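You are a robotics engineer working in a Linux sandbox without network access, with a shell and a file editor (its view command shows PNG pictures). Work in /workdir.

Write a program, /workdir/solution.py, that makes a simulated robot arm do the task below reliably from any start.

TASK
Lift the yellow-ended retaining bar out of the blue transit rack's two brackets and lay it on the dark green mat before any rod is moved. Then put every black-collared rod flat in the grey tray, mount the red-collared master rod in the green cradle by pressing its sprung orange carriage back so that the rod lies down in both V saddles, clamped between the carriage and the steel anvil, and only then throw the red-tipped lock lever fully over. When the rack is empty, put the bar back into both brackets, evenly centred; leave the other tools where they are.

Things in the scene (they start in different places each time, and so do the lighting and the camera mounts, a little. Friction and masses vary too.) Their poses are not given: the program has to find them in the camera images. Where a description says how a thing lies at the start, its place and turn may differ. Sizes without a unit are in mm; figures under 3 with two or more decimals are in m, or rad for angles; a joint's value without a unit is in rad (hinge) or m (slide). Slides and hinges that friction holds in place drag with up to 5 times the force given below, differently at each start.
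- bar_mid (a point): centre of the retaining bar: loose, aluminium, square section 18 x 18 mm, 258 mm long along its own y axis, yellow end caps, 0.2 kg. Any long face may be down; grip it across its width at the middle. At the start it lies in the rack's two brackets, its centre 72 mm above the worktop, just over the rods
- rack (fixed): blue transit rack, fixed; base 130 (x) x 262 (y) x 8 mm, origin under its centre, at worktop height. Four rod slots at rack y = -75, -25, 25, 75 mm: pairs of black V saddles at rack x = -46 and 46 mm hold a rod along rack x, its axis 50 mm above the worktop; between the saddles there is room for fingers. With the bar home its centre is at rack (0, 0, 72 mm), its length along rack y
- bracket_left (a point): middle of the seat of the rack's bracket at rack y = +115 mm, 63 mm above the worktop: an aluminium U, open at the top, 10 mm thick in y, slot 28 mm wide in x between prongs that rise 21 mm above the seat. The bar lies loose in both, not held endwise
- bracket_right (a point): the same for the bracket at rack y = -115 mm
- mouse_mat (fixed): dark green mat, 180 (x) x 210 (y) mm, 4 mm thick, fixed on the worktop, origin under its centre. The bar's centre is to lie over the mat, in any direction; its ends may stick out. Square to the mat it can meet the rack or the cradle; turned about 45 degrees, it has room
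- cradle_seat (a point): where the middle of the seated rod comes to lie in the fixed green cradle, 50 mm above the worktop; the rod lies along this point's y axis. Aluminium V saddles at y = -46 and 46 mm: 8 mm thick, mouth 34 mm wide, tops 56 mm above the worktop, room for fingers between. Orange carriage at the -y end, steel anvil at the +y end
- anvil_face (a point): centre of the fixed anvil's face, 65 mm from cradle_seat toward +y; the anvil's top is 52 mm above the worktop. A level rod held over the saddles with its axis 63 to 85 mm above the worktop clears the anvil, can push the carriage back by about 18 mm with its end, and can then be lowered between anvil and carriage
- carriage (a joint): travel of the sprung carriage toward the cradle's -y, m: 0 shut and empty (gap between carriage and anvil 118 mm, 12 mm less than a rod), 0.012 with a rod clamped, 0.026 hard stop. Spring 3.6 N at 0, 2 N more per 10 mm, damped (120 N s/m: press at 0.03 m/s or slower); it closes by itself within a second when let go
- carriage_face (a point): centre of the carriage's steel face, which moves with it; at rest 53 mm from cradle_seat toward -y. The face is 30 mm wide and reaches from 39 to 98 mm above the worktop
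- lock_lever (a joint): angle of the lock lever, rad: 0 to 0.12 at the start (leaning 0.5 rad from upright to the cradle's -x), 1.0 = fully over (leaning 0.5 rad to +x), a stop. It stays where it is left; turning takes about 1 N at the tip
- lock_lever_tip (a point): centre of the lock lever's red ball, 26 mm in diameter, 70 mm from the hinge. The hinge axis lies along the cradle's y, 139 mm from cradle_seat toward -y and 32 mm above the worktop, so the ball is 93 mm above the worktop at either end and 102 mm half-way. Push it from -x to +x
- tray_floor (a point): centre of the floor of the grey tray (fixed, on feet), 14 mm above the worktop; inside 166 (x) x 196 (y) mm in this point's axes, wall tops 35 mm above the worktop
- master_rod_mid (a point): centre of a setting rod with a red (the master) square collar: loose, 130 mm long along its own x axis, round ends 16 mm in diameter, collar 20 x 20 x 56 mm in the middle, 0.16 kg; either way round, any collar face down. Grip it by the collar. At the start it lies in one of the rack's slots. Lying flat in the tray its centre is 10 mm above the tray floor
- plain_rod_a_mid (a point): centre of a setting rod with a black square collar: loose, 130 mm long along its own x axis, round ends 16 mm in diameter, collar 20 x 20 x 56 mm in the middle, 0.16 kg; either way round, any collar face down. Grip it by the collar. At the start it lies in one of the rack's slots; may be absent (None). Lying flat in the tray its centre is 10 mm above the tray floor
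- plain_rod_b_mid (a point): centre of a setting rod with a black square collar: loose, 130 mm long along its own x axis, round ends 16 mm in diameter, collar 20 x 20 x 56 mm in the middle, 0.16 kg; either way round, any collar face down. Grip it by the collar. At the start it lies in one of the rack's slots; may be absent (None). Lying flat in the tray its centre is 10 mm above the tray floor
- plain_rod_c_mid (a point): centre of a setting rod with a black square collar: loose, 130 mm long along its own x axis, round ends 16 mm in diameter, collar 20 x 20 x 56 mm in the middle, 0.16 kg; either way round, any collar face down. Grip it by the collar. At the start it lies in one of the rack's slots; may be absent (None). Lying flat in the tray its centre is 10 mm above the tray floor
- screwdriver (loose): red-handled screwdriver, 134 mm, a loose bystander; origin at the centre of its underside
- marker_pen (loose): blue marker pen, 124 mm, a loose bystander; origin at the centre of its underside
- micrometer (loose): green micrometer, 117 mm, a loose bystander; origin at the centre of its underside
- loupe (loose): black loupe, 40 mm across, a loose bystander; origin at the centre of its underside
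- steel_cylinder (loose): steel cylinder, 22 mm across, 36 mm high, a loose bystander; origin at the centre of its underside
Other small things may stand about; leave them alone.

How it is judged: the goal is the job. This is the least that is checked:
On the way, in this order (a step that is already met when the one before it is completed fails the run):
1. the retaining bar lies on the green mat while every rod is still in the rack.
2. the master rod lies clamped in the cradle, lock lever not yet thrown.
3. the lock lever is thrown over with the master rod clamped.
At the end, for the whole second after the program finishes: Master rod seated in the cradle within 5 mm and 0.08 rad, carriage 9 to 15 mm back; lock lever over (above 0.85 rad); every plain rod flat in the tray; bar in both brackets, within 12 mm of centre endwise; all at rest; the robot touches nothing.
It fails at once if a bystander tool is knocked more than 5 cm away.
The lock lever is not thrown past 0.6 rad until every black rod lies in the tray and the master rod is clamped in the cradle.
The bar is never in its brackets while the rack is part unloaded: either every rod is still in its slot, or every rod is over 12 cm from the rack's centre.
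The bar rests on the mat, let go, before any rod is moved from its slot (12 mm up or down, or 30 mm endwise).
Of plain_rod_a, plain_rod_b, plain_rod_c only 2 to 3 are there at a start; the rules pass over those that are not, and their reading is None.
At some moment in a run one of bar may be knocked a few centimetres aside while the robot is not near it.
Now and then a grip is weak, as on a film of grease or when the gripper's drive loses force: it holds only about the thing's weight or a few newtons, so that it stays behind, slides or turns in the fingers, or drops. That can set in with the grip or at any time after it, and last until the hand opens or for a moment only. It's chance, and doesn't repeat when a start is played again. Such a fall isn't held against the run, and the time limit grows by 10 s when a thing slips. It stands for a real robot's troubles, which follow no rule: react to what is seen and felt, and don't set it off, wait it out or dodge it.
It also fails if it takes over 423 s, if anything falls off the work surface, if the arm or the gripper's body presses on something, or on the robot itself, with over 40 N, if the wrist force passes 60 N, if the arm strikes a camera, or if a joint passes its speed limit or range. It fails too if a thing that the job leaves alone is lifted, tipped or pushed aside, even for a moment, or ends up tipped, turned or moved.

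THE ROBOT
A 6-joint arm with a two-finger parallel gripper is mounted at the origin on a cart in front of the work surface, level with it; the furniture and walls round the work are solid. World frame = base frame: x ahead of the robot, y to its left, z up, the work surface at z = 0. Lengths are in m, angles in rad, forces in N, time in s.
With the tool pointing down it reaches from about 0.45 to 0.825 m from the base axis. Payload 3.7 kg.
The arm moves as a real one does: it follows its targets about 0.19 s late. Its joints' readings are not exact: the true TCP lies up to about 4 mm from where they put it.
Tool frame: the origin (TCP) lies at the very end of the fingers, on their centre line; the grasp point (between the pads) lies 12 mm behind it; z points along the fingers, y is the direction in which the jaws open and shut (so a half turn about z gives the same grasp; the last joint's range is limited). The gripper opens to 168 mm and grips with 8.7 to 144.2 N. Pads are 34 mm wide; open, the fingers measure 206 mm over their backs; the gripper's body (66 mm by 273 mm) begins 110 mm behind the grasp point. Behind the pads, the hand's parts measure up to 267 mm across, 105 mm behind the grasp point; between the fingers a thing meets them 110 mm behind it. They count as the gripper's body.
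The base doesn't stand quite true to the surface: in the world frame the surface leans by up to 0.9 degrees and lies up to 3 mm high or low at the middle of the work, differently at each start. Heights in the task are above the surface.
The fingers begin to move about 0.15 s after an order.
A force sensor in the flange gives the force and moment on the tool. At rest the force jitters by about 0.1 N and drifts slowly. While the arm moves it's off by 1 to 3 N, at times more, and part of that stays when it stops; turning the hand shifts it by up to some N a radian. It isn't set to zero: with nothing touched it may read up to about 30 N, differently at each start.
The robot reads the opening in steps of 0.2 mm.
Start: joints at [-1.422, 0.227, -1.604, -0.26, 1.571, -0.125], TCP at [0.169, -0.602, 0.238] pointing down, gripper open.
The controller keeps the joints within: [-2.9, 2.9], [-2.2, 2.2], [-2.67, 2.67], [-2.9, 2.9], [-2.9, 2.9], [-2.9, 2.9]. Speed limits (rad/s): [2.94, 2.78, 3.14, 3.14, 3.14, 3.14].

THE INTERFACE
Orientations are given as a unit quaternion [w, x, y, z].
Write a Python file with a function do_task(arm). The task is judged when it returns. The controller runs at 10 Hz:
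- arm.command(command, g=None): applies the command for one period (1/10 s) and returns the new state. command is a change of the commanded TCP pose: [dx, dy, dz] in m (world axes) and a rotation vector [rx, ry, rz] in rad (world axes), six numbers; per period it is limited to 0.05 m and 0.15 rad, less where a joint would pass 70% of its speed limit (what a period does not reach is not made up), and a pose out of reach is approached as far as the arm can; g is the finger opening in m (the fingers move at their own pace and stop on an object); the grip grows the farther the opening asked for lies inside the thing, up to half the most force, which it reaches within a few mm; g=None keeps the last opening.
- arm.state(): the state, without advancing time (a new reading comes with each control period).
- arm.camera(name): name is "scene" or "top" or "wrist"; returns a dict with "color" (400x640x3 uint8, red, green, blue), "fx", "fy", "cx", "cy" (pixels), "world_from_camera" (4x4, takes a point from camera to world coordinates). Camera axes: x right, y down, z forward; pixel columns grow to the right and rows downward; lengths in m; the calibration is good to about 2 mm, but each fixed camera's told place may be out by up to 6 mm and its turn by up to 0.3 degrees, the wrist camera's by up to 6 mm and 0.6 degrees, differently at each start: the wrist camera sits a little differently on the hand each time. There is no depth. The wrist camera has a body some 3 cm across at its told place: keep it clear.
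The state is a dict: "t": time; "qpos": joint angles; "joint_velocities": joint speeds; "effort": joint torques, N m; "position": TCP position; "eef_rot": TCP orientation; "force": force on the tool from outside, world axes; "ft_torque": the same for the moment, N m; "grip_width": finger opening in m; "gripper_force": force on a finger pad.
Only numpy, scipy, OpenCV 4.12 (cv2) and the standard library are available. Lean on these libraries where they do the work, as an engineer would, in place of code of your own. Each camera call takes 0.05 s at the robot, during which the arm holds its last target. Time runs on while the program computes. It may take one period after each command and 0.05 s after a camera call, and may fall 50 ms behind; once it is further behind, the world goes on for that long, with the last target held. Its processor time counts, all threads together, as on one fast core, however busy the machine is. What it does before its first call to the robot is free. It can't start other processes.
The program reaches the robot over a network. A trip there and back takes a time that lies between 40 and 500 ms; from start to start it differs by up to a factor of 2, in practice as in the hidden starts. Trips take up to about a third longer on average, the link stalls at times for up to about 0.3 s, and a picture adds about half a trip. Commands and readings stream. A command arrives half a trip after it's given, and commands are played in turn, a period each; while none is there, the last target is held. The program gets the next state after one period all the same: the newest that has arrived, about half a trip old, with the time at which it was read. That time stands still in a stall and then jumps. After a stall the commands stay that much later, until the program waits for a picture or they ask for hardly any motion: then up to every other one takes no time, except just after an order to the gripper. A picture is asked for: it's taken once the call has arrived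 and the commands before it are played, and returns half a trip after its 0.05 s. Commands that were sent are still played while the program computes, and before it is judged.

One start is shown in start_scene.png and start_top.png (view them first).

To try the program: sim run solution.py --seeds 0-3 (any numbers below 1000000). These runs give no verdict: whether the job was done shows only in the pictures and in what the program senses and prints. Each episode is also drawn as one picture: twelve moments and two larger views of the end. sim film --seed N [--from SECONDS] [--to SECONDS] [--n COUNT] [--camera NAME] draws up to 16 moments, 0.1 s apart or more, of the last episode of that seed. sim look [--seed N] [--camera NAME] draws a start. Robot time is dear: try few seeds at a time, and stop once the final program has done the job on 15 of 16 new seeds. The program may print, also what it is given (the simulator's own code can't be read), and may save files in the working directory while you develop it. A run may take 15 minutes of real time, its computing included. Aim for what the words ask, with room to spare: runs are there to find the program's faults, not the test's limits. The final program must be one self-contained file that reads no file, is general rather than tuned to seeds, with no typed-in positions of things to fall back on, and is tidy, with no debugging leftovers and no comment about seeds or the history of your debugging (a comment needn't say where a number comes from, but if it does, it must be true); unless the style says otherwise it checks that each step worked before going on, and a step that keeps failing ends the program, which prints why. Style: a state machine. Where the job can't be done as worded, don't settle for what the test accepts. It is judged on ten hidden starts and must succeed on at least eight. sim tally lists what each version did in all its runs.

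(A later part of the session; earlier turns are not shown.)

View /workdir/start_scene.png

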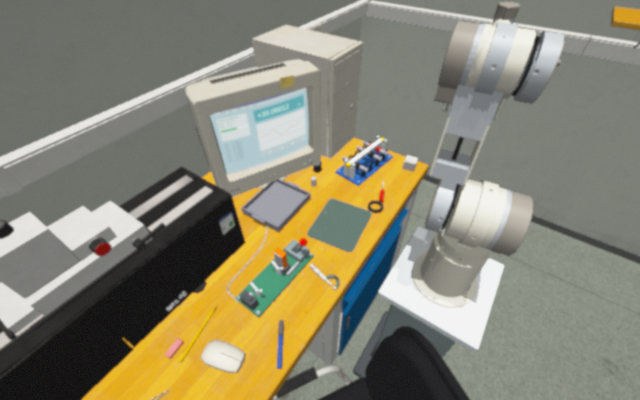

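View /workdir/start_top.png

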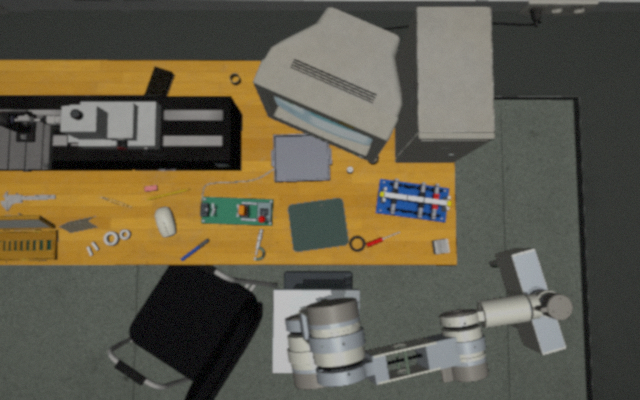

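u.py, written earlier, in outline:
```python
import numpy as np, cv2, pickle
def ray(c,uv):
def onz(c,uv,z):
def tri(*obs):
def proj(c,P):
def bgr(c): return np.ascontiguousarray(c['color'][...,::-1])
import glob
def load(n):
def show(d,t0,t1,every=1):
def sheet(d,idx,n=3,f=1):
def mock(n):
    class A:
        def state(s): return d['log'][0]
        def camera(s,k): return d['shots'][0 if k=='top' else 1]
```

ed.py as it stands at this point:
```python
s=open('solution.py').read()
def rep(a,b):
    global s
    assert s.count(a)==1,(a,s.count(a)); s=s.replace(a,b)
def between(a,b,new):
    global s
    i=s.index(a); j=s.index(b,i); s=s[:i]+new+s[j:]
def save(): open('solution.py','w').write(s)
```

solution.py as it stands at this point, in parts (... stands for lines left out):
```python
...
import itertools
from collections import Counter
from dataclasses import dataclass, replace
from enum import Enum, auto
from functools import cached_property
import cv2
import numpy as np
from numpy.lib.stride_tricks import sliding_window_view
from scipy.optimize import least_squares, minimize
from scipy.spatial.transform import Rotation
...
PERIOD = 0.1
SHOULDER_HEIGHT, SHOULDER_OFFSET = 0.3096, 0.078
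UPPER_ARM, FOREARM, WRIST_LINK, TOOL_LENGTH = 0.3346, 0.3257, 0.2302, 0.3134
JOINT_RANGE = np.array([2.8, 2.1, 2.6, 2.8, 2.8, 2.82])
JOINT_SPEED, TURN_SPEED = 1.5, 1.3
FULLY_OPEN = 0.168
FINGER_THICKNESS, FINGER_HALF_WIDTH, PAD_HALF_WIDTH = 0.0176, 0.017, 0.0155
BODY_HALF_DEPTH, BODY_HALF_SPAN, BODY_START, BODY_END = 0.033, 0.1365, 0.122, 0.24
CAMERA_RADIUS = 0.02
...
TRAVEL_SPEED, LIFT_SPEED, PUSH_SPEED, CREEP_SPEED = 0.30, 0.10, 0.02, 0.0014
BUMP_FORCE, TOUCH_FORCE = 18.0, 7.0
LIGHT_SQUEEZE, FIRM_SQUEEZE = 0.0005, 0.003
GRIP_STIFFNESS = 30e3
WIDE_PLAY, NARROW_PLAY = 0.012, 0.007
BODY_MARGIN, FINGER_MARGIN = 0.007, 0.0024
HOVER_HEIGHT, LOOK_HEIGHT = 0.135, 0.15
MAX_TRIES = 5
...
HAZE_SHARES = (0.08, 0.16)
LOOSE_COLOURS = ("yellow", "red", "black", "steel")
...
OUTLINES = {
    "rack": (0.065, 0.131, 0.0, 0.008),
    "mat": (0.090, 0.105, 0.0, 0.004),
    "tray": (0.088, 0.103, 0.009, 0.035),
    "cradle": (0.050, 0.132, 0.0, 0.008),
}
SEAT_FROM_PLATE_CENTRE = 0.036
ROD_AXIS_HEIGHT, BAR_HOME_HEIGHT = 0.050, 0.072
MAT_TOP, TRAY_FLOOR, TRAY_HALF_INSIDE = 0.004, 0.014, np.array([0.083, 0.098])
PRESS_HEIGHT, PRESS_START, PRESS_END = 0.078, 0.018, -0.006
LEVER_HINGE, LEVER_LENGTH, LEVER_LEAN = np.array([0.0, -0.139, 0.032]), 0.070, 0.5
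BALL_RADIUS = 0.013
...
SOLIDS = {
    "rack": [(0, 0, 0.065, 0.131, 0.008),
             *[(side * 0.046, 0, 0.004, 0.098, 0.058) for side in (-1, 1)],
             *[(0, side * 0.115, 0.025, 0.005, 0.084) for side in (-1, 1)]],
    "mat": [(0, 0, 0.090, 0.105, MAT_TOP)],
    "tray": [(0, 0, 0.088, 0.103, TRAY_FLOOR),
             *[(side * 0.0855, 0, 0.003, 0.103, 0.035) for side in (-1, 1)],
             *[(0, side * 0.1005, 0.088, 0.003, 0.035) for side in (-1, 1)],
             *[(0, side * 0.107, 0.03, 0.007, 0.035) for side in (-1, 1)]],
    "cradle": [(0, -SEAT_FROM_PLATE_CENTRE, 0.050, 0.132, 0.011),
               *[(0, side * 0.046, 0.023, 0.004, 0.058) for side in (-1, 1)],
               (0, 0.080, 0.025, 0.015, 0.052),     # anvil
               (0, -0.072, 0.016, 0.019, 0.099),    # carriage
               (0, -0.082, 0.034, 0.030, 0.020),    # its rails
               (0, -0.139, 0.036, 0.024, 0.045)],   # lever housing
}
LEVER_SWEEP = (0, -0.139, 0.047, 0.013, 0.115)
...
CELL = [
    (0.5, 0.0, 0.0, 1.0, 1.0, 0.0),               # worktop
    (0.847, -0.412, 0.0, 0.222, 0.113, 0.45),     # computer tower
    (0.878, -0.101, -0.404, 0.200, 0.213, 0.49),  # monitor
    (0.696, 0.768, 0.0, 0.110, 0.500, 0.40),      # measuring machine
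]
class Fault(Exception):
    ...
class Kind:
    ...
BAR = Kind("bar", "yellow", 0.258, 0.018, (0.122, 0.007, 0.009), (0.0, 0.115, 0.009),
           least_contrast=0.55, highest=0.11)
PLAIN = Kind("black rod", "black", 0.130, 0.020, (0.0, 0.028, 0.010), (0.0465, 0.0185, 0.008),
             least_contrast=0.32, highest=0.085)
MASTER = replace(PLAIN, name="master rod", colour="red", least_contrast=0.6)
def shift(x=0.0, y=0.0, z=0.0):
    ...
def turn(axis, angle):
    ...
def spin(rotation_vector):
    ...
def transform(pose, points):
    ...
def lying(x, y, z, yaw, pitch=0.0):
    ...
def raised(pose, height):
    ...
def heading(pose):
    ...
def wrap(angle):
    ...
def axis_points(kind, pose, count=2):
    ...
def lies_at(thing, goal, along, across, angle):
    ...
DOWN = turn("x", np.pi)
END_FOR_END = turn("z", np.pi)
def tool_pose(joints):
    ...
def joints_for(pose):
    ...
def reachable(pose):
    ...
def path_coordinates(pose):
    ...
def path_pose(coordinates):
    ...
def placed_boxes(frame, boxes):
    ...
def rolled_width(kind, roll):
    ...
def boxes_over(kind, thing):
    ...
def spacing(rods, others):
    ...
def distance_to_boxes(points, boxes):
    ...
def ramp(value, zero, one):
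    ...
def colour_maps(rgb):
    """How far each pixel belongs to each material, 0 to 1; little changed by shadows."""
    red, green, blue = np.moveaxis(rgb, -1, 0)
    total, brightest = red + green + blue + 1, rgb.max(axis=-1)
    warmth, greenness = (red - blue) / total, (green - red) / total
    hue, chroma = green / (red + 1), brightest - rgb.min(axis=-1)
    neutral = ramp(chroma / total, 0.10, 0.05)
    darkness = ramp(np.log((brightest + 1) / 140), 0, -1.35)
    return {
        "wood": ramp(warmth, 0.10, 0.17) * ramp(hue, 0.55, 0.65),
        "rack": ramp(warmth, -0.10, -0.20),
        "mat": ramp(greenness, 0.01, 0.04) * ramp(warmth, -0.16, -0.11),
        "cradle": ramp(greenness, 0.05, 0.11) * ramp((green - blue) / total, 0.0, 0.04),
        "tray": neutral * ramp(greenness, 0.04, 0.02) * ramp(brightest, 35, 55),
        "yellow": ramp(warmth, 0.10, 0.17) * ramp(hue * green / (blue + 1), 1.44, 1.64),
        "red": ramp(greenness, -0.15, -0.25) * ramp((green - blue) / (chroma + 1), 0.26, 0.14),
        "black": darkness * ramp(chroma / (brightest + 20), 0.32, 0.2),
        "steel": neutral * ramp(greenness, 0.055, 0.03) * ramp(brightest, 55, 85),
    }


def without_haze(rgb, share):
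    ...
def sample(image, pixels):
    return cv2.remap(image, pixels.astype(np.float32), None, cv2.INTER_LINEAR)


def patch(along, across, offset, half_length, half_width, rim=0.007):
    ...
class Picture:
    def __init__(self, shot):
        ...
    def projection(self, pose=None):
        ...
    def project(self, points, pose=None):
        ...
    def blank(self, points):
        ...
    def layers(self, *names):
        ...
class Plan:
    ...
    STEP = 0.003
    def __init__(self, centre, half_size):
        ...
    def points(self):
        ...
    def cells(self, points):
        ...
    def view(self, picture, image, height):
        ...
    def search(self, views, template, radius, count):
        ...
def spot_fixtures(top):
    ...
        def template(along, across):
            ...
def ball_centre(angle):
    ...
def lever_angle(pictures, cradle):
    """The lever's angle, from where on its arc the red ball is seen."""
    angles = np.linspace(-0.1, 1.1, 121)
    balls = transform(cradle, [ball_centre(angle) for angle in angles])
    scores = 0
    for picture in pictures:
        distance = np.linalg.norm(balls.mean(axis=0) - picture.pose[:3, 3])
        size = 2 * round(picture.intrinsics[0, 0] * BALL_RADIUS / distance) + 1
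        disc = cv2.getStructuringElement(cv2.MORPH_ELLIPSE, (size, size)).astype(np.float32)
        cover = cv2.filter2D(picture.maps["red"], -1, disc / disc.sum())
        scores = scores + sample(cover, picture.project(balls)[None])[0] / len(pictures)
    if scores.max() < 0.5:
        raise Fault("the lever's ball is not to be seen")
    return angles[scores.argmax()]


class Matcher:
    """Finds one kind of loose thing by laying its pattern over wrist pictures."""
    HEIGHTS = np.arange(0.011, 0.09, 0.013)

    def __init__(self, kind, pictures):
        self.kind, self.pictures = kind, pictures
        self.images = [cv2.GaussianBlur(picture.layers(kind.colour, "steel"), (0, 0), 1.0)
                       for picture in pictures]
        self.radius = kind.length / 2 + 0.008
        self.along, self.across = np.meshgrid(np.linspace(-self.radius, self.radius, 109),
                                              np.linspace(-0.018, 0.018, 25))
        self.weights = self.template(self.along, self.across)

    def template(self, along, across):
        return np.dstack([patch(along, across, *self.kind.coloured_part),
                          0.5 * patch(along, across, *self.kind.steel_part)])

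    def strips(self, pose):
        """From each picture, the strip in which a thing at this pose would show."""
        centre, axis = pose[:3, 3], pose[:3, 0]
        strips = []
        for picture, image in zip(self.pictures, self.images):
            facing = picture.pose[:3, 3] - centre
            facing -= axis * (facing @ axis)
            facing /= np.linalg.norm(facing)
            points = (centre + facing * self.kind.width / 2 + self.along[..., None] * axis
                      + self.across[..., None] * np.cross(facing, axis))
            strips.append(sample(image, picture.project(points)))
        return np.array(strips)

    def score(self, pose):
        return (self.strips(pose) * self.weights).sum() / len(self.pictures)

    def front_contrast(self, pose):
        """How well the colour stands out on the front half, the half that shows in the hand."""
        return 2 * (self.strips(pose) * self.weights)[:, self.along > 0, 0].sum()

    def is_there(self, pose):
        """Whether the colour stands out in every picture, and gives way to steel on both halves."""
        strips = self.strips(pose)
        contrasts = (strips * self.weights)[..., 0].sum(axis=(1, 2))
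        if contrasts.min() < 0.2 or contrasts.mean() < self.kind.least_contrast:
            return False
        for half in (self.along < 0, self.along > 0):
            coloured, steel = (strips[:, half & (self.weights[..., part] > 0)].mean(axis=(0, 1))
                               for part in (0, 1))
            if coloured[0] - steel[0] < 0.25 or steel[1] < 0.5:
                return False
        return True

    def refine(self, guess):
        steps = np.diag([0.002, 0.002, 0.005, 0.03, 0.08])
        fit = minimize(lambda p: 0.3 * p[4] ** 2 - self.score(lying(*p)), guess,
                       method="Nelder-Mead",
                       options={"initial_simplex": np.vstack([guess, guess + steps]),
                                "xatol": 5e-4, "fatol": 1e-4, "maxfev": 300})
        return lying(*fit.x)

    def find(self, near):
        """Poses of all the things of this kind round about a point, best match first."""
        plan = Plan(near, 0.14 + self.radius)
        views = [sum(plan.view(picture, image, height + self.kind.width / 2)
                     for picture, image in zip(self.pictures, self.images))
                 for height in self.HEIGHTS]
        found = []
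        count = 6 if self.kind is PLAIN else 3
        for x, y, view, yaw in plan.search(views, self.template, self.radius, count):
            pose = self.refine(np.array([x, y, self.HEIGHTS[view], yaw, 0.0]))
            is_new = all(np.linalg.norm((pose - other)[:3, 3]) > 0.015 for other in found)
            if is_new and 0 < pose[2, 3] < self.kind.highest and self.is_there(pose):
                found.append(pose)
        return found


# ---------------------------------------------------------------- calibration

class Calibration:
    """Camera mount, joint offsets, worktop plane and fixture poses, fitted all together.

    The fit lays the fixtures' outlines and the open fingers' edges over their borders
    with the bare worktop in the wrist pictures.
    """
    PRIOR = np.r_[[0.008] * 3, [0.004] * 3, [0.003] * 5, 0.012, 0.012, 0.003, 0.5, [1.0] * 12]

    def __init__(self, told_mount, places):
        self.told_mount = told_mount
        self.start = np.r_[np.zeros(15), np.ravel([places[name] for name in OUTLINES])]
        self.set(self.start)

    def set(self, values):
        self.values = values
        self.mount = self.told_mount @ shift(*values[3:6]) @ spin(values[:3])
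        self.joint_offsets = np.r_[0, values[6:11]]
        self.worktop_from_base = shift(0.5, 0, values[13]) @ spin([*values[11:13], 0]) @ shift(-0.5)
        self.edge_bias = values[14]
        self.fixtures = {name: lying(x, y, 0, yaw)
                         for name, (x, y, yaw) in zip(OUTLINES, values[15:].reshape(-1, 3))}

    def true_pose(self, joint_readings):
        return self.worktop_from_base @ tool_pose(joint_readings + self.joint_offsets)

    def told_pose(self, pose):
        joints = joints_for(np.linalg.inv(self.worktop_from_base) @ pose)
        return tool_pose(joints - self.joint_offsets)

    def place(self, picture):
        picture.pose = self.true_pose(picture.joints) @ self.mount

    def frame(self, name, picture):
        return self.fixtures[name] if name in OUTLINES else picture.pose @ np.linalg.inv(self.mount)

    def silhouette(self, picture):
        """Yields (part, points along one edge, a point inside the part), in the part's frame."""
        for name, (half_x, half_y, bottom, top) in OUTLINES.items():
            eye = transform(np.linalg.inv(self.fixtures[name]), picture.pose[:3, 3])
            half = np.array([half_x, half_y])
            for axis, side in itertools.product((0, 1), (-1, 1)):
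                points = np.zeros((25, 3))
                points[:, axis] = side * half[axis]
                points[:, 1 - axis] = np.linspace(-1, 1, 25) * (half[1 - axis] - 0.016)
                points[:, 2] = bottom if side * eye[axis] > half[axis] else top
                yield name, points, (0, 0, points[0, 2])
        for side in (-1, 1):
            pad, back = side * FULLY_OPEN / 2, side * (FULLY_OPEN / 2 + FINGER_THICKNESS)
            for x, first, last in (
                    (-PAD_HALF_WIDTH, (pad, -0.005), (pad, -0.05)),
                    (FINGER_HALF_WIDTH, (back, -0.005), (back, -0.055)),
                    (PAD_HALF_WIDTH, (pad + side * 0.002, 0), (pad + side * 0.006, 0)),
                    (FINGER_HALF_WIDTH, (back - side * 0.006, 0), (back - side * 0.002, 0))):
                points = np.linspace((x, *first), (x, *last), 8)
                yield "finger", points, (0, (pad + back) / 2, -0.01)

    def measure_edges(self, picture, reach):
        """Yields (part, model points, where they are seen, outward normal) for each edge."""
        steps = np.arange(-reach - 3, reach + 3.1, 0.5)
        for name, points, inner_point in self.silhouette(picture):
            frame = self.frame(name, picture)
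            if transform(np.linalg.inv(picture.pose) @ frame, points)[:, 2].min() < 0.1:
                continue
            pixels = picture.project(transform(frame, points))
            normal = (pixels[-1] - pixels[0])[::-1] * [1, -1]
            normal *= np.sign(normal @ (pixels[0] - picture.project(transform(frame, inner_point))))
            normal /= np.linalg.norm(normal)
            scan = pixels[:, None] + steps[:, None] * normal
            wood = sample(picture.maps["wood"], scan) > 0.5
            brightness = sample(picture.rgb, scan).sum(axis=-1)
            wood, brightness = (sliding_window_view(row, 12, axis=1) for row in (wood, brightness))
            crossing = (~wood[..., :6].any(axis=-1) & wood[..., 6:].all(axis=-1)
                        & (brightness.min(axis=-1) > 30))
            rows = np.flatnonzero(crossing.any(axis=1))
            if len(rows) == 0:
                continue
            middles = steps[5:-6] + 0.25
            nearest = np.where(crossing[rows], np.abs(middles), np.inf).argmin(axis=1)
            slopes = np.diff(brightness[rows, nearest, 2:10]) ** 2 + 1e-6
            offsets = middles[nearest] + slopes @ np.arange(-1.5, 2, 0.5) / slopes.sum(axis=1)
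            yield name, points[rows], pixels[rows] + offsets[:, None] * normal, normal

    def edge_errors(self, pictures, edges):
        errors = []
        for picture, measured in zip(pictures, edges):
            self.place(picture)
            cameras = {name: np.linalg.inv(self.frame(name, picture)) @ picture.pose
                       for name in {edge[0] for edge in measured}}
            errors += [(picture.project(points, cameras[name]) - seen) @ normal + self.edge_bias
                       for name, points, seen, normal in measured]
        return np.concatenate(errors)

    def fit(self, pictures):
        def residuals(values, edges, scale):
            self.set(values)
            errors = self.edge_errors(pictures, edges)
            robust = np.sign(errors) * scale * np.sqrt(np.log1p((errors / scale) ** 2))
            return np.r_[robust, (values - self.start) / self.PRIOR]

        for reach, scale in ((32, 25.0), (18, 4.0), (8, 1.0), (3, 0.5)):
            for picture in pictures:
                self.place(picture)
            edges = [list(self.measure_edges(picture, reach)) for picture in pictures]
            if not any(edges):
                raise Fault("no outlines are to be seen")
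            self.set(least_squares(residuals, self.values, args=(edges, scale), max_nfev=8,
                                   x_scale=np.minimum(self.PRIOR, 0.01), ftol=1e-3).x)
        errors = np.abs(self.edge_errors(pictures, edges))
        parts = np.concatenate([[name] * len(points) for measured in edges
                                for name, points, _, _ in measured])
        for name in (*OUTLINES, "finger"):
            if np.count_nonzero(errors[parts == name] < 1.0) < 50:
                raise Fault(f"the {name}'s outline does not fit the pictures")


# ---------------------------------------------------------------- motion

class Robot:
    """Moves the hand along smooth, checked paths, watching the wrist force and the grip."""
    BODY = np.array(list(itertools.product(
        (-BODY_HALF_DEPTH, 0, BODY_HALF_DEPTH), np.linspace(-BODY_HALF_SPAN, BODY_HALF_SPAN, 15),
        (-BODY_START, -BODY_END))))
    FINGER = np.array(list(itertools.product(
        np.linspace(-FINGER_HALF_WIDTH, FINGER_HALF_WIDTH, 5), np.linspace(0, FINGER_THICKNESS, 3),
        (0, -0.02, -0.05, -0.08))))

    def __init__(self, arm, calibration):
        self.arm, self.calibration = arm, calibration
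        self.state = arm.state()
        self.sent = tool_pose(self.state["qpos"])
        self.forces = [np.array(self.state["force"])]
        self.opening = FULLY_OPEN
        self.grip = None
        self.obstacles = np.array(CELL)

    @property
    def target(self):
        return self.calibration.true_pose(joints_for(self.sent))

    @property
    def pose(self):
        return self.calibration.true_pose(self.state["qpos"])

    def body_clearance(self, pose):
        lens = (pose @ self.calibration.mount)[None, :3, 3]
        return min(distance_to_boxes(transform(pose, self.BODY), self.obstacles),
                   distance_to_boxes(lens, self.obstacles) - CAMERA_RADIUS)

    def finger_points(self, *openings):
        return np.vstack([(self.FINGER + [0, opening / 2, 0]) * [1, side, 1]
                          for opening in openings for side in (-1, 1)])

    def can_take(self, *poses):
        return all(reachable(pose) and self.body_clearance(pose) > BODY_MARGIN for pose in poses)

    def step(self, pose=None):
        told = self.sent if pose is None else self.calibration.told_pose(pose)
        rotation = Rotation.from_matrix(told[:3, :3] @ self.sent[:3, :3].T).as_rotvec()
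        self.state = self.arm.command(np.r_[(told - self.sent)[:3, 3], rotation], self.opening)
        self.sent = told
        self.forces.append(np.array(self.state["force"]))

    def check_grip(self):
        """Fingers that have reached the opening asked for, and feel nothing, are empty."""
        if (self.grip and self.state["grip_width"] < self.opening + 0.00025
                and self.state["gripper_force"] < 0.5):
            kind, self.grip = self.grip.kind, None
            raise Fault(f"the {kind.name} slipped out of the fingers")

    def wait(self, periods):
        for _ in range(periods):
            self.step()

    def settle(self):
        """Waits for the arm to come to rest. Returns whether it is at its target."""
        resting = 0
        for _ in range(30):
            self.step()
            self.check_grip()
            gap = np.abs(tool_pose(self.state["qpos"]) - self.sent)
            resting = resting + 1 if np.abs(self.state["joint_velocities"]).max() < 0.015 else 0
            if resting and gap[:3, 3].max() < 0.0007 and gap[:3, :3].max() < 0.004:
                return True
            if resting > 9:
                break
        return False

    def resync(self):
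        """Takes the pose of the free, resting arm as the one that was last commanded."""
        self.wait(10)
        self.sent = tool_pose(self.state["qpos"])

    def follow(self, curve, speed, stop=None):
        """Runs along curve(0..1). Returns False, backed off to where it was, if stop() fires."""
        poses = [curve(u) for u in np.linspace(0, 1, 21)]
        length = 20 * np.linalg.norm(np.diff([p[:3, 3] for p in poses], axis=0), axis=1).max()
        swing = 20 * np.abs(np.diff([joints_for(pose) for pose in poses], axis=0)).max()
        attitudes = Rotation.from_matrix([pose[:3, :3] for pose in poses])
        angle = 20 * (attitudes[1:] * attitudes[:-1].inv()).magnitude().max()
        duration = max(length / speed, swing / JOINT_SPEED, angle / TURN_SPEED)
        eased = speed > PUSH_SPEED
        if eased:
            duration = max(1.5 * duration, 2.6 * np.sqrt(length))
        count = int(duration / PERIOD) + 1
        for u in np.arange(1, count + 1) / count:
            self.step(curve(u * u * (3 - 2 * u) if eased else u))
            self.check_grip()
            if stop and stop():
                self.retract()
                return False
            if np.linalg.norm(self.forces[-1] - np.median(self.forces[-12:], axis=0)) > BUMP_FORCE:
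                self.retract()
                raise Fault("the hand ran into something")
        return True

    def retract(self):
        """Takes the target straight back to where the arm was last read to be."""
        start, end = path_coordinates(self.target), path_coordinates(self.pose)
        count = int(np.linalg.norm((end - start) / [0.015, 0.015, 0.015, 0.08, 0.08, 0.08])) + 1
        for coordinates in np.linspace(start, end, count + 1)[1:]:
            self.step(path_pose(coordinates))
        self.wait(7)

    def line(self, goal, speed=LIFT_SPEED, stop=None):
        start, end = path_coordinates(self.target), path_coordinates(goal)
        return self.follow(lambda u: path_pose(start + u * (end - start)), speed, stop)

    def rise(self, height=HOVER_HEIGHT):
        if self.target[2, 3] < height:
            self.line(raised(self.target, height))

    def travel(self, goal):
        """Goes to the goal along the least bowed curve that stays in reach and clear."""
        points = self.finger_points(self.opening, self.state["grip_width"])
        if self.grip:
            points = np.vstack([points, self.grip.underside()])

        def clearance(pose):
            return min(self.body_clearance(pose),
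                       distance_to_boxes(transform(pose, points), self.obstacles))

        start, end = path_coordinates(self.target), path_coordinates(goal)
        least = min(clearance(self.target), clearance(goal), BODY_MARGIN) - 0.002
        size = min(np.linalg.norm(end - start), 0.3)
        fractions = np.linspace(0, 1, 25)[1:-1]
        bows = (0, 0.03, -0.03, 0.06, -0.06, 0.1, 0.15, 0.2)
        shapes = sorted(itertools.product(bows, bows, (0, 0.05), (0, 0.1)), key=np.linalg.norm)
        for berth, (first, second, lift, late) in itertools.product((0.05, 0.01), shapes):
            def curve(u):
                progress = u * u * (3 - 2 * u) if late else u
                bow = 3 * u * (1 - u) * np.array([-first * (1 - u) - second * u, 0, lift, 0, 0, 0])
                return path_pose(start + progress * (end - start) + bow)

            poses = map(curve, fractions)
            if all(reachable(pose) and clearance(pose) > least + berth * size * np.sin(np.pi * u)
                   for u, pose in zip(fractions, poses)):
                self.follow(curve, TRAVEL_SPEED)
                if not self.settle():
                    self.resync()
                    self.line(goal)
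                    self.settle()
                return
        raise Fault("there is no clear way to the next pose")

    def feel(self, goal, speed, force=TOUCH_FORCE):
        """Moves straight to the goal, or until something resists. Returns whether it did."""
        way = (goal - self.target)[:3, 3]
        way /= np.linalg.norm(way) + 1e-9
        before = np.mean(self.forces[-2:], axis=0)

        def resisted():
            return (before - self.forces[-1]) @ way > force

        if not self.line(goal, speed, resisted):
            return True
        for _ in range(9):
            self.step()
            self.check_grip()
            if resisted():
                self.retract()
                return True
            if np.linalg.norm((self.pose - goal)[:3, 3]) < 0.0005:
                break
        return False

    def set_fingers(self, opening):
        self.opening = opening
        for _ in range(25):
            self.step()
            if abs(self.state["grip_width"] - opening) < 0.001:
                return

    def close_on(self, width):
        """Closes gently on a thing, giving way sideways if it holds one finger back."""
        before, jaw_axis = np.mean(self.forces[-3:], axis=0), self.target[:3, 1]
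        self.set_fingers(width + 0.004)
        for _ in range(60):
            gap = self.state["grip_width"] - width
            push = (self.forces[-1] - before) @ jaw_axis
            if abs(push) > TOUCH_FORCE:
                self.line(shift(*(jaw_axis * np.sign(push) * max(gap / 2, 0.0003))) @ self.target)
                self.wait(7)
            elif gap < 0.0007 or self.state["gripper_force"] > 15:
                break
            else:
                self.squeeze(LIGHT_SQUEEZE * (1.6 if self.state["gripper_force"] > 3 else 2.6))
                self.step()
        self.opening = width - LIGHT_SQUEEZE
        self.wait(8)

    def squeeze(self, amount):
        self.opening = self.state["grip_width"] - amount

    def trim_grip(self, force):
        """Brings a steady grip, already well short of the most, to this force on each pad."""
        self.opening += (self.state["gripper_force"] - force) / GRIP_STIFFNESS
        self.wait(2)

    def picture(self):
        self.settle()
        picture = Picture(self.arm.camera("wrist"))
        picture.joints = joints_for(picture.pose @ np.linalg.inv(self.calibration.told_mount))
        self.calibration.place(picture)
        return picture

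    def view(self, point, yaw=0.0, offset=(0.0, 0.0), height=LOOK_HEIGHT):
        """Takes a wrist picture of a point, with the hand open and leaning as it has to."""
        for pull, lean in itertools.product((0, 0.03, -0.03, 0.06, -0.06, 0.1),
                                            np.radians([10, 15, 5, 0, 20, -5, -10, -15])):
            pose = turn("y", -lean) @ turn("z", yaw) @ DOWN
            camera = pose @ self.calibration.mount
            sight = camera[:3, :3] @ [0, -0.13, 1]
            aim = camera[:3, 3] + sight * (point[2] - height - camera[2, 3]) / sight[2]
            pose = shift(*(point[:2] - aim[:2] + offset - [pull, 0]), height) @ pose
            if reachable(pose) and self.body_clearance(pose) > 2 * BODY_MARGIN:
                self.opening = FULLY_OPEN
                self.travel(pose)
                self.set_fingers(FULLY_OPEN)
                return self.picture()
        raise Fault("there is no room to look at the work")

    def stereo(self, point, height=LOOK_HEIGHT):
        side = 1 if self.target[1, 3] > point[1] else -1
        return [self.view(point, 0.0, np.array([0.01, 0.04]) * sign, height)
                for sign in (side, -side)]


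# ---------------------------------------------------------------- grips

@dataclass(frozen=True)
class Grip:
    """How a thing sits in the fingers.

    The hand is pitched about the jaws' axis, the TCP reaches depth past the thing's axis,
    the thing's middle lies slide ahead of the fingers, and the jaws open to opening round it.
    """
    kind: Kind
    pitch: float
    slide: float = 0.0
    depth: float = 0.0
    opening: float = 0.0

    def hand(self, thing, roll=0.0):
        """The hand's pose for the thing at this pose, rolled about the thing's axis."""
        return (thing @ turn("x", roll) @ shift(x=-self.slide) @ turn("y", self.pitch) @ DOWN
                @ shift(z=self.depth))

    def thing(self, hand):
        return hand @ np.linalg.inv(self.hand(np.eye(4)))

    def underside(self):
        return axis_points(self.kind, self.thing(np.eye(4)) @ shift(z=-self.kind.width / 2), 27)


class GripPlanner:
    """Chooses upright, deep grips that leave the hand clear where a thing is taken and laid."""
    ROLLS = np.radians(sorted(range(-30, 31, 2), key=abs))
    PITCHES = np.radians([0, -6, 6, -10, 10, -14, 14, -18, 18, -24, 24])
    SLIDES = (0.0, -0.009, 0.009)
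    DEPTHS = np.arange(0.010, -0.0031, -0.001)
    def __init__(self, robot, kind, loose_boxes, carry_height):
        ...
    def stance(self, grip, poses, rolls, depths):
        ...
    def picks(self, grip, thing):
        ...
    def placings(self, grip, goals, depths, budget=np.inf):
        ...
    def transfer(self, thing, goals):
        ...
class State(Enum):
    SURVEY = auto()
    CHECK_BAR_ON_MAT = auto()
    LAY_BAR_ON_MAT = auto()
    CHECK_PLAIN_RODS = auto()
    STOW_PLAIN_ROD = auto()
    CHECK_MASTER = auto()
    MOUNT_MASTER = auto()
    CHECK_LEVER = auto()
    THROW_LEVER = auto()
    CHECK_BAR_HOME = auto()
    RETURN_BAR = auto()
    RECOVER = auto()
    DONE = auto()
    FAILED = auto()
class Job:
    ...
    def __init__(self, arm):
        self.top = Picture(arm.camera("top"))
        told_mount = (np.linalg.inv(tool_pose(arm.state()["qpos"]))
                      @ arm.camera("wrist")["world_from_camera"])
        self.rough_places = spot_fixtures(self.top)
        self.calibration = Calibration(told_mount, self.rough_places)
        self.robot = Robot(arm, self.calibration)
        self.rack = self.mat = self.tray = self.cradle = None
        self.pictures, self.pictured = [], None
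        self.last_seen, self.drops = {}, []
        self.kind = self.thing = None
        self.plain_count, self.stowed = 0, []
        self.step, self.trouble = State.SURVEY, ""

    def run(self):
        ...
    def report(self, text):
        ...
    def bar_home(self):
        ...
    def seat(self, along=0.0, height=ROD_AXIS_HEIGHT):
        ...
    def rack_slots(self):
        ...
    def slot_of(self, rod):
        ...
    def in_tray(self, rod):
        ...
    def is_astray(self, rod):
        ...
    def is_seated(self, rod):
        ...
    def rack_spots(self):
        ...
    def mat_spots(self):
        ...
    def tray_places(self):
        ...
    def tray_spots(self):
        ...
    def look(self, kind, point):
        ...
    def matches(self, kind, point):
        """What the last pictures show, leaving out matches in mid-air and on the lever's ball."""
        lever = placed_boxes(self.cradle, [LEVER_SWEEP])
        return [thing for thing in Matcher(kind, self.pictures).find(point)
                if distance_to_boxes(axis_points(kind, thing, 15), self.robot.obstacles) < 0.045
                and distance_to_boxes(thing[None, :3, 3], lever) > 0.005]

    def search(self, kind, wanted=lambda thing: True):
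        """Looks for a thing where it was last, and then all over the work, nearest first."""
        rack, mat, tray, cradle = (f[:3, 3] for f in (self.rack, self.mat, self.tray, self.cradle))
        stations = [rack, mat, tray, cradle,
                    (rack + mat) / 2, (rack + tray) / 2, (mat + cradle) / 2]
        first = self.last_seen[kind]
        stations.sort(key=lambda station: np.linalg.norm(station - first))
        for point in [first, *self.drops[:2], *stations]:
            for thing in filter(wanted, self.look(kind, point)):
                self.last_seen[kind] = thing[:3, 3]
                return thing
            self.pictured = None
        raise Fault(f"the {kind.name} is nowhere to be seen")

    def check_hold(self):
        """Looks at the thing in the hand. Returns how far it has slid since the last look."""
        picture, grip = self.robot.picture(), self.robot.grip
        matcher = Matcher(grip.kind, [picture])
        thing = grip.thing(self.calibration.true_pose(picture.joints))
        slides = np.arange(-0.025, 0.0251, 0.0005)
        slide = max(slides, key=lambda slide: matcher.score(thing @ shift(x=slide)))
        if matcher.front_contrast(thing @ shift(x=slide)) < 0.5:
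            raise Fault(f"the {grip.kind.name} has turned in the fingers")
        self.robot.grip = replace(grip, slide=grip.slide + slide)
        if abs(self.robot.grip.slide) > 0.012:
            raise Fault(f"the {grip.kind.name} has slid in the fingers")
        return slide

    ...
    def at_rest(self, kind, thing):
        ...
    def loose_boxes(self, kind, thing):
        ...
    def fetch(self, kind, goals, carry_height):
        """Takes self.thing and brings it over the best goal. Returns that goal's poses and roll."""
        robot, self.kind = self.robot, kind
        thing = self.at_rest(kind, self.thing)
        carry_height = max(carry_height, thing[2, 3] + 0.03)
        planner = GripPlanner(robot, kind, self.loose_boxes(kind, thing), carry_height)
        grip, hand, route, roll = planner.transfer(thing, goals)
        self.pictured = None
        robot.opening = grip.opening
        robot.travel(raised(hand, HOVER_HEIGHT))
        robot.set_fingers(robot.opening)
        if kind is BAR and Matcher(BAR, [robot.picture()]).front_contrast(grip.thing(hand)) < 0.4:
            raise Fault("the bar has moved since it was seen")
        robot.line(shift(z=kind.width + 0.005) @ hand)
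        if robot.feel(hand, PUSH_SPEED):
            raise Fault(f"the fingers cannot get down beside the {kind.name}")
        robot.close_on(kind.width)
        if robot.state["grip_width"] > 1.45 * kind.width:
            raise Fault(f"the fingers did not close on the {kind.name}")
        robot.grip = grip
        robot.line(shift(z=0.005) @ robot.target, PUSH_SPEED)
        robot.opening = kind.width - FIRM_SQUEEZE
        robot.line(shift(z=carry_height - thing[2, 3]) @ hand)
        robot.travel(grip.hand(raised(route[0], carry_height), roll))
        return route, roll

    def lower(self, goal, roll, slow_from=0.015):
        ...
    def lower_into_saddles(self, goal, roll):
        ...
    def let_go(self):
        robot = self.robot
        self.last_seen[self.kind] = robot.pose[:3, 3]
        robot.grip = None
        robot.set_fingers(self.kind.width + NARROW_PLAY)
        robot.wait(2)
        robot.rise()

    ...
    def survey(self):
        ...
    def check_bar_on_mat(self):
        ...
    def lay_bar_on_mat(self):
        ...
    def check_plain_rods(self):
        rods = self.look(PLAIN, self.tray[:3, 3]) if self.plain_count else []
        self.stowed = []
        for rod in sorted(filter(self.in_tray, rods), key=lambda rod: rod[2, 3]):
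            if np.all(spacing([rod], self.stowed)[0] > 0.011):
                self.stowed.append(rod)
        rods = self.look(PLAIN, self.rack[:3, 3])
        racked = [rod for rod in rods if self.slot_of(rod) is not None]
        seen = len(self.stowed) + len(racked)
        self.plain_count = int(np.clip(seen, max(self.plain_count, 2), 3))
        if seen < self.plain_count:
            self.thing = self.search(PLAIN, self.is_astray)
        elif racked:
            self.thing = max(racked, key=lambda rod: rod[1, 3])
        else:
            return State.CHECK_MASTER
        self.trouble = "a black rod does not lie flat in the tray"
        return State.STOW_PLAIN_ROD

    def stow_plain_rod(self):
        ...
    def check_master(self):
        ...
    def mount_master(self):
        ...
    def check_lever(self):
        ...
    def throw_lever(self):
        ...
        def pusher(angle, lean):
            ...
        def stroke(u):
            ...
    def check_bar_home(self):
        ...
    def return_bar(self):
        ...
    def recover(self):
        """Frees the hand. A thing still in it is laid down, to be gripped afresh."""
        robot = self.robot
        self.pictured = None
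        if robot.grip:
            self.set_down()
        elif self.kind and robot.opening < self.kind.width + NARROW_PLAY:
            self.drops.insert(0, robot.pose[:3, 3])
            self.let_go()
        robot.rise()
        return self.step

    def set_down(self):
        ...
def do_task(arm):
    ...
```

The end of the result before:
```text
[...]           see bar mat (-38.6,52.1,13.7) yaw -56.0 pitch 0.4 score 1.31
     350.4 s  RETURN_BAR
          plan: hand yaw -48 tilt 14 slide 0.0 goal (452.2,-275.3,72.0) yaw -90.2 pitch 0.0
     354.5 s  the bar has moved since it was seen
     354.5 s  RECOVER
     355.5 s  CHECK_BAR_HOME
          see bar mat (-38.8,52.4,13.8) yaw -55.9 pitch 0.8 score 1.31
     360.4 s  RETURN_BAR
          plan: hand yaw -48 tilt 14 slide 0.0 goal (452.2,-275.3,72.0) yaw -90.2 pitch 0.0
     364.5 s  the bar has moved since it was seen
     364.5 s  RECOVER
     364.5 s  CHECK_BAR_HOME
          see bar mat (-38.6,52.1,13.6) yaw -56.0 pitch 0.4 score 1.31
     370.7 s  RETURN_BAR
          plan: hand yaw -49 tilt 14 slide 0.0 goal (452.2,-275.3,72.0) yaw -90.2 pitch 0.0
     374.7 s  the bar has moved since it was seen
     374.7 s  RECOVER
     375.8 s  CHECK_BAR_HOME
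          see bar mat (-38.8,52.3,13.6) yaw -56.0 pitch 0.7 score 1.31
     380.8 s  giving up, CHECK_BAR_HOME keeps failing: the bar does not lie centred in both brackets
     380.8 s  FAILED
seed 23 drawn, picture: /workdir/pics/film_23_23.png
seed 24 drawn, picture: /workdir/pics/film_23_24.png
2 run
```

```bash
cd /workdir; cat > t.py <<'E'
from u import *
import solution as S
d,j,pic=mock('39150');idx=[i for i,s in enumerate(d['shots']) if 'return' in s['tag']];print(idx)
o=[]
for i in (idx[0],idx[0]-1,10,11):
    p=pic(i);o.append(np.hstack([bgr(d['shots'][i]),(np.dstack([p.maps['steel'],p.maps['yellow'],p.maps['yellow']])*255).astype(np.uint8)]))
cv2.imwrite('m.png',np.vstack(o))
E
python t.py
```

View /workdir/m.png

```text
[48, 51, 54, 57, 60]
```

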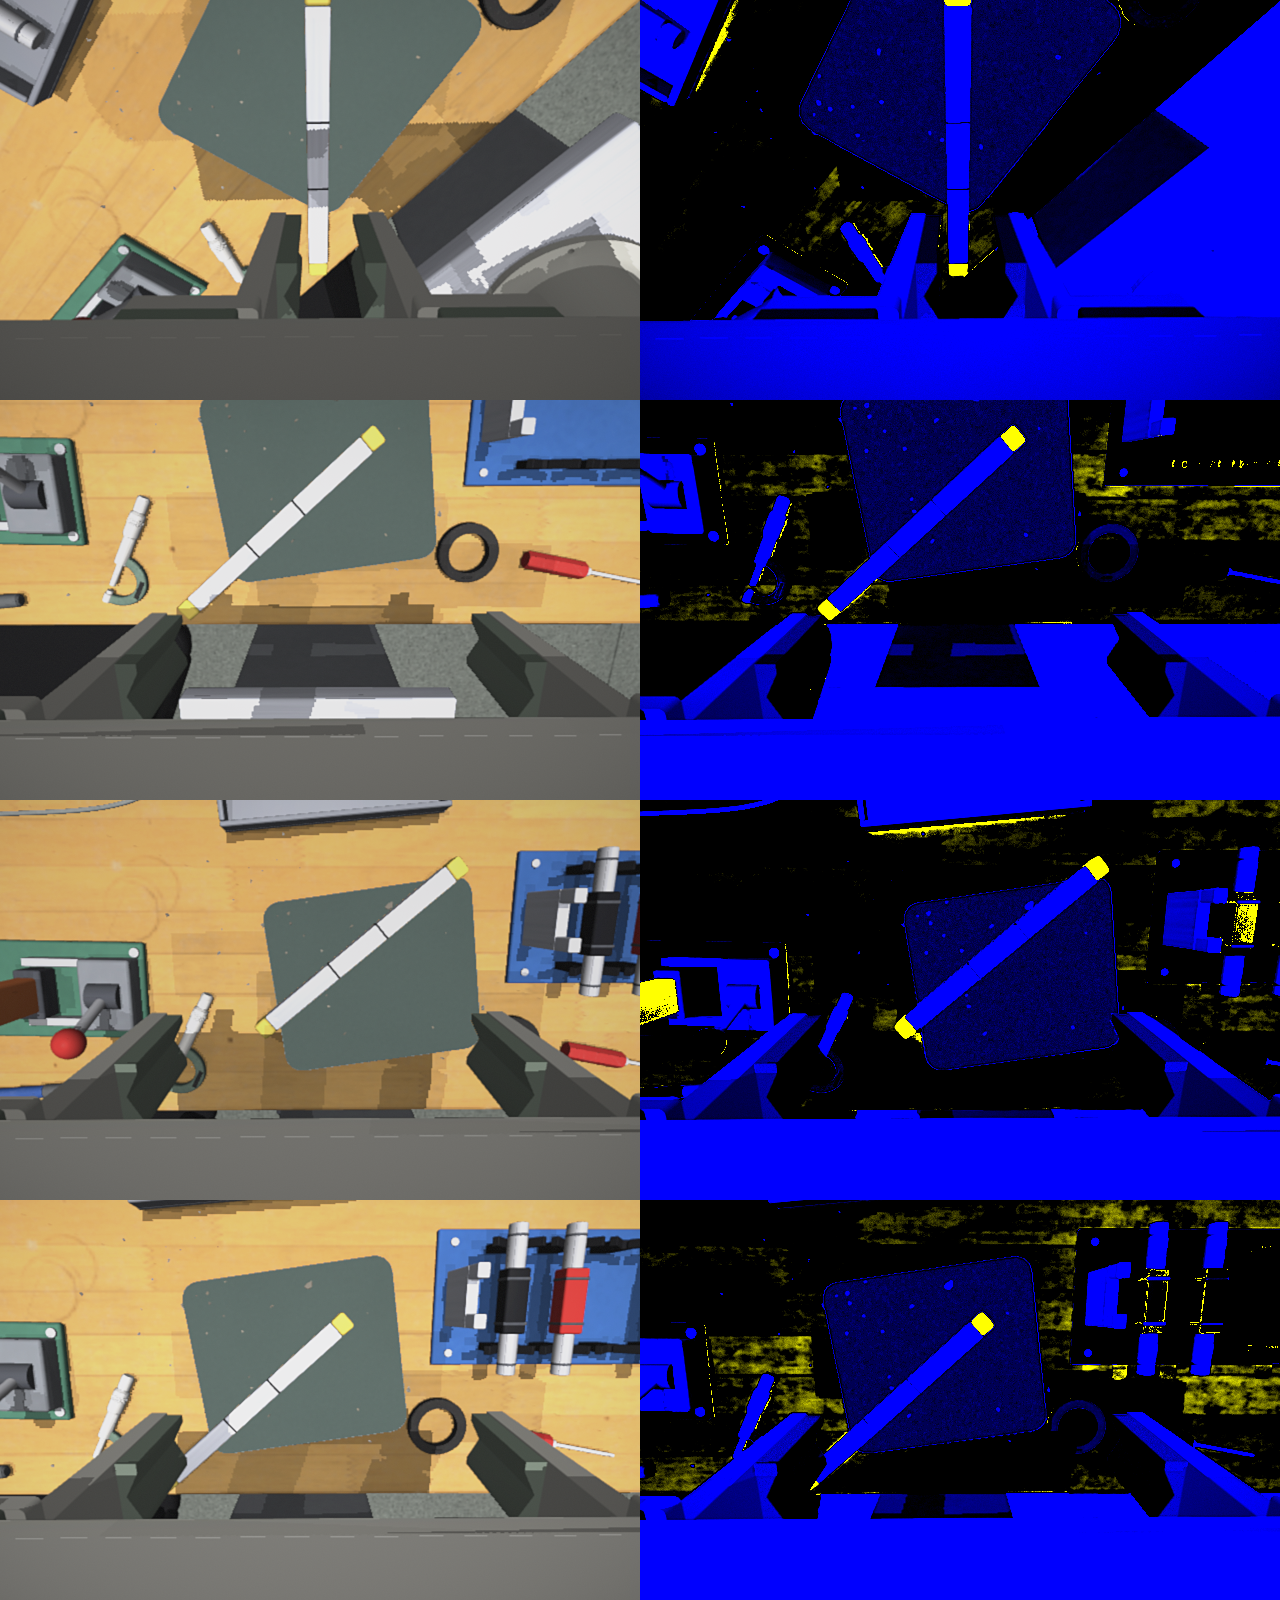

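```bash
cd /workdir; cat > t.py <<'E'
from u import *
import solution as S
for n in ('21dbf','68b4e','bf4da','42de6','c20a0','68e9d','552d9','406cb','39150'):
    d,j,pic=mock(n);p=pic(7);out=[]
    T=S.Matcher(S.BAR,[pic(7),pic(8)]).find(j.rack[:3,3])[0]
    for sh in (0,.16):
        c=S.without_haze(p.rgb,sh);r,g,b=np.moveaxis(c,-1,0);ix=g*g/(r+1)/(b+1);w=S.colour_maps(c)['wood']>.9
        caps=S.sample(cv2.blur(ix,(5,5)),p.project(S.transform(T,[(.122,0,.009),(-.122,0,.009)]))[None])[0]
        m=np.median(ix[w]);out+=[round(m,2),np.round(np.percentile(ix[w],[80,95])/m,2),np.round(caps/m,2)]
    cam=j.calibration.mount
    rows=[[round(p.project(S.transform(S.Grip(S.BAR,np.radians(pt),0,.005).thing(np.eye(4)),[(x,0,.009)]),cam)[0,1]) for x in (.122,-.122)] for pt in (-18,-10,0,10,18)]
    print(n,*out,rows)
E
OMP_NUM_THREADS=1 python t.py; cat > t.py <<'E'
from u import *
o=[]
for n in ('21dbf','68b4e','bf4da','c20a0','68e9d','552d9'):
    d=load(n);s=[s for s in d['shots'] if 'return_bar/check_hold' in s['tag']][-1];o.append(bgr(s)[:,200:440])
cv2.imwrite('m.png',np.hstack(o))
E
python t.py
```

View /workdir/m.png

```text
21dbf 1.29 [1.02 1.03] [1.48 1.42] 1.32 [1.03 1.08] [1.61 1.54] [[42, 485], [34, 465], [29, 439], [32, 412], [42, 390]]
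68b4e 1.3 [1.01 1.03] [1.54 1.6 ] 1.33 [1.02 1.06] [1.64 1.78] [[37, 485], [28, 464], [22, 438], [24, 411], [34, 389]]
bf4da 1.28 [1.01 1.03] [1.42 1.43] 1.31 [1.02 1.05] [1.51 1.5 ] [[43, 476], [35, 458], [30, 432], [33, 406], [44, 385]]
42de6 1.25 [1.02 1.03] [1.37 1.19] 1.28 [1.02 1.04] [1.43 1.34] [[40, 481], [32, 462], [27, 436], [30, 409], [40, 387]]
c20a0 1.26 [1.02 1.04] [1.4  1.42] 1.28 [1.02 1.05] [1.47 1.5 ] [[41, 482], [32, 463], [27, 437], [30, 410], [40, 388]]
68e9d 1.31 [1.03 1.05] [1.39 1.4 ] 1.33 [1.04 1.09] [1.48 1.5 ] [[32, 476], [23, 457], [16, 431], [18, 404], [28, 383]]
552d9 1.29 [1.02 1.05] [1.56 1.5 ] 1.31 [1.03 1.08] [1.7  1.59] [[40, 475], [31, 456], [26, 430], [29, 404], [40, 383]]
406cb 1.27 [1.02 1.04] [1.45 1.4 ] 1.29 [1.03 1.07] [1.59 1.55] [[40, 489], [31, 468], [25, 441], [27, 414], [37, 392]]
39150 1.37 [1.05 1.09] [1.45 1.37] 1.4 [1.05 1.1 ] [1.57 1.48] [[27, 466], [18, 448], [11, 423], [12, 397], [21, 376]]
```

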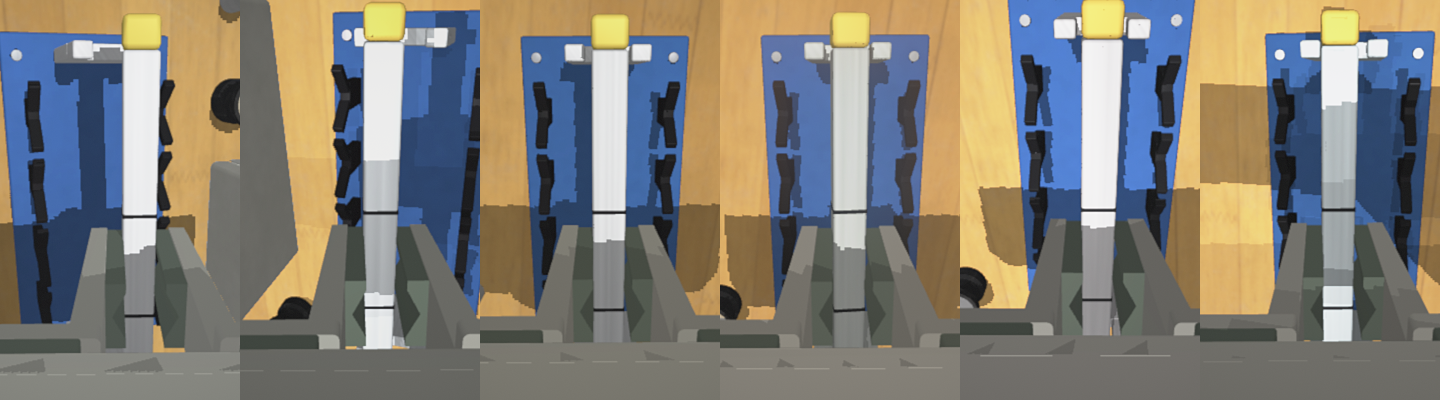

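```bash
cd /workdir; cat > e.py <<'E'
from ed import *
rep('''    return {
        "wood": ramp(warmth, 0.10, 0.17) * ramp(hue, 0.55, 0.65),
''','''    warm, yellowness = ramp(warmth, 0.10, 0.17), hue * green / (blue + 1)
    wood = warm * ramp(hue, 0.55, 0.65)
    of_wood = np.median(yellowness[wood == wood.max()][::7]) + 1e-6
    return {
        "wood": wood,
''')
rep('''ramp(warmth, 0.10, 0.17) * ramp(hue * green / (blue + 1), 1.44, 1.64),''','''warm * ramp(yellowness / of_wood, 1.12, 1.27),''')
rep('''    return cv2.remap(image, pixels.astype(np.float32), None, cv2.INTER_LINEAR)''','''    return cv2.remap(image, pixels.astype(np.float32), None, cv2.INTER_LINEAR,
                     borderMode=cv2.BORDER_REPLICATE)''')
between('''    def front_contrast(self, pose):''','''    def is_there''','''    def half_contrasts(self, pose):
        """How well the colour stands out on the rear half and on the front half."""
        weighted = (self.strips(pose) * self.weights)[..., 0].mean(axis=0)
        return 2 * weighted[self.along < 0].sum(), 2 * weighted[self.along > 0].sum()

''')
rep('''        if matcher.front_contrast(thing @ shift(x=slide)) < 0.5:
''','''        _, front_contrast = matcher.half_contrasts(thing @ shift(x=slide))
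        if front_contrast < 0.4:
''')
rep('''has slid in the fingers")''','''is off centre in the fingers")''')
rep('''        if kind is BAR and Matcher(BAR, [robot.picture()]).front_contrast(grip.thing(hand)) < 0.4:
''','''        if kind is BAR and max(Matcher(BAR, [robot.picture()]).half_contrasts(thing)) < 0.4:
''')
rep("SLIDES = (0.0, -0.009, 0.009)","SLIDES = (0.0, -0.009, 0.009, -0.018, 0.018, -0.027, 0.027, -0.036, 0.036)")
rep('''        self.grip = None
        self.obstacles''','''        self.grip = self.last_held_at = None
        self.obstacles''')
rep('''        if (self.grip and self.state["grip_width"] < self.opening + 0.00025
                and self.state["gripper_force"] < 0.5):
''','''        if not self.grip:
            return
        self.last_held_at = self.pose[:3, 3]
        if self.state["grip_width"] < self.opening + 0.00025 and self.state["gripper_force"] < 0.5:
''')
rep('''        self.last_seen[self.kind] = robot.pose[:3, 3]
''','''        self.last_seen[self.kind] = robot.last_held_at
''')
rep('''        robot.close_on(kind.width)
''','''        robot.last_held_at = hand[:3, 3]
        robot.close_on(kind.width)
''')
rep('''            self.drops.insert(0, robot.pose[:3, 3])
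''','')
rep("self.last_seen, self.drops = {}, []","self.last_seen = {}")
rep("[first, *self.drops[:2], *stations]","[first, *stations]")
rep('''        rods = self.look(PLAIN, self.rack[:3, 3])
        racked = [rod for rod in rods if self.slot_of(rod) is not None]
''','''        near_rack = self.look(PLAIN, self.rack[:3, 3])
        racked = [rod for rod in near_rack if self.slot_of(rod) is not None]
''')
rep('''        rods = self.look(PLAIN, self.tray[:3, 3]) if self.plain_count else []
        self.stowed = []
        for rod in sorted(filter(self.in_tray, rods), key''','''        near_tray = self.look(PLAIN, self.tray[:3, 3]) if self.plain_count else []
        self.stowed = []
        for rod in sorted(filter(self.in_tray, near_tray), key''')
rep('''            self.thing = self.search(PLAIN, self.is_astray)
''','''            glimpsed = [rod[:3, 3] for rod in near_tray + near_rack if self.is_astray(rod)]
            self.thing = self.search(PLAIN, self.is_astray, glimpsed)
''')
rep('''    def search(self, kind, wanted=lambda thing: True):
        """Looks for a thing where it was last, and then all over the work, nearest first."""''','''    def search(self, kind, wanted=lambda thing: True, hints=()):
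        """Looks for a thing at the hints, where it was last, and then all over the work."""''')
rep("[first, *stations]","[*hints, first, *stations]")
save()
E
python e.py; awk 'length>100{print FILENAME": "FNR": "length": "$0}' solution.py; grep -n "last_held_at" solution.py; sed -n '/def recover/,/def set_down/p' solution.py
```

```text
629:        self.grip = self.last_held_at = None
663:        self.last_held_at = self.pose[:3, 3]
1210:        robot.last_held_at = hand[:3, 3]
1242:        self.last_seen[self.kind] = robot.last_held_at
    def recover(self):
        """Frees the hand. A thing still in it is laid down, to be gripped afresh."""
        robot = self.robot
        self.pictured = None
        if robot.grip:
            self.set_down()
        elif self.kind and robot.opening < self.kind.width + NARROW_PLAY:
            self.let_go()
        robot.rise()
        return self.step

    def set_down(self):
```

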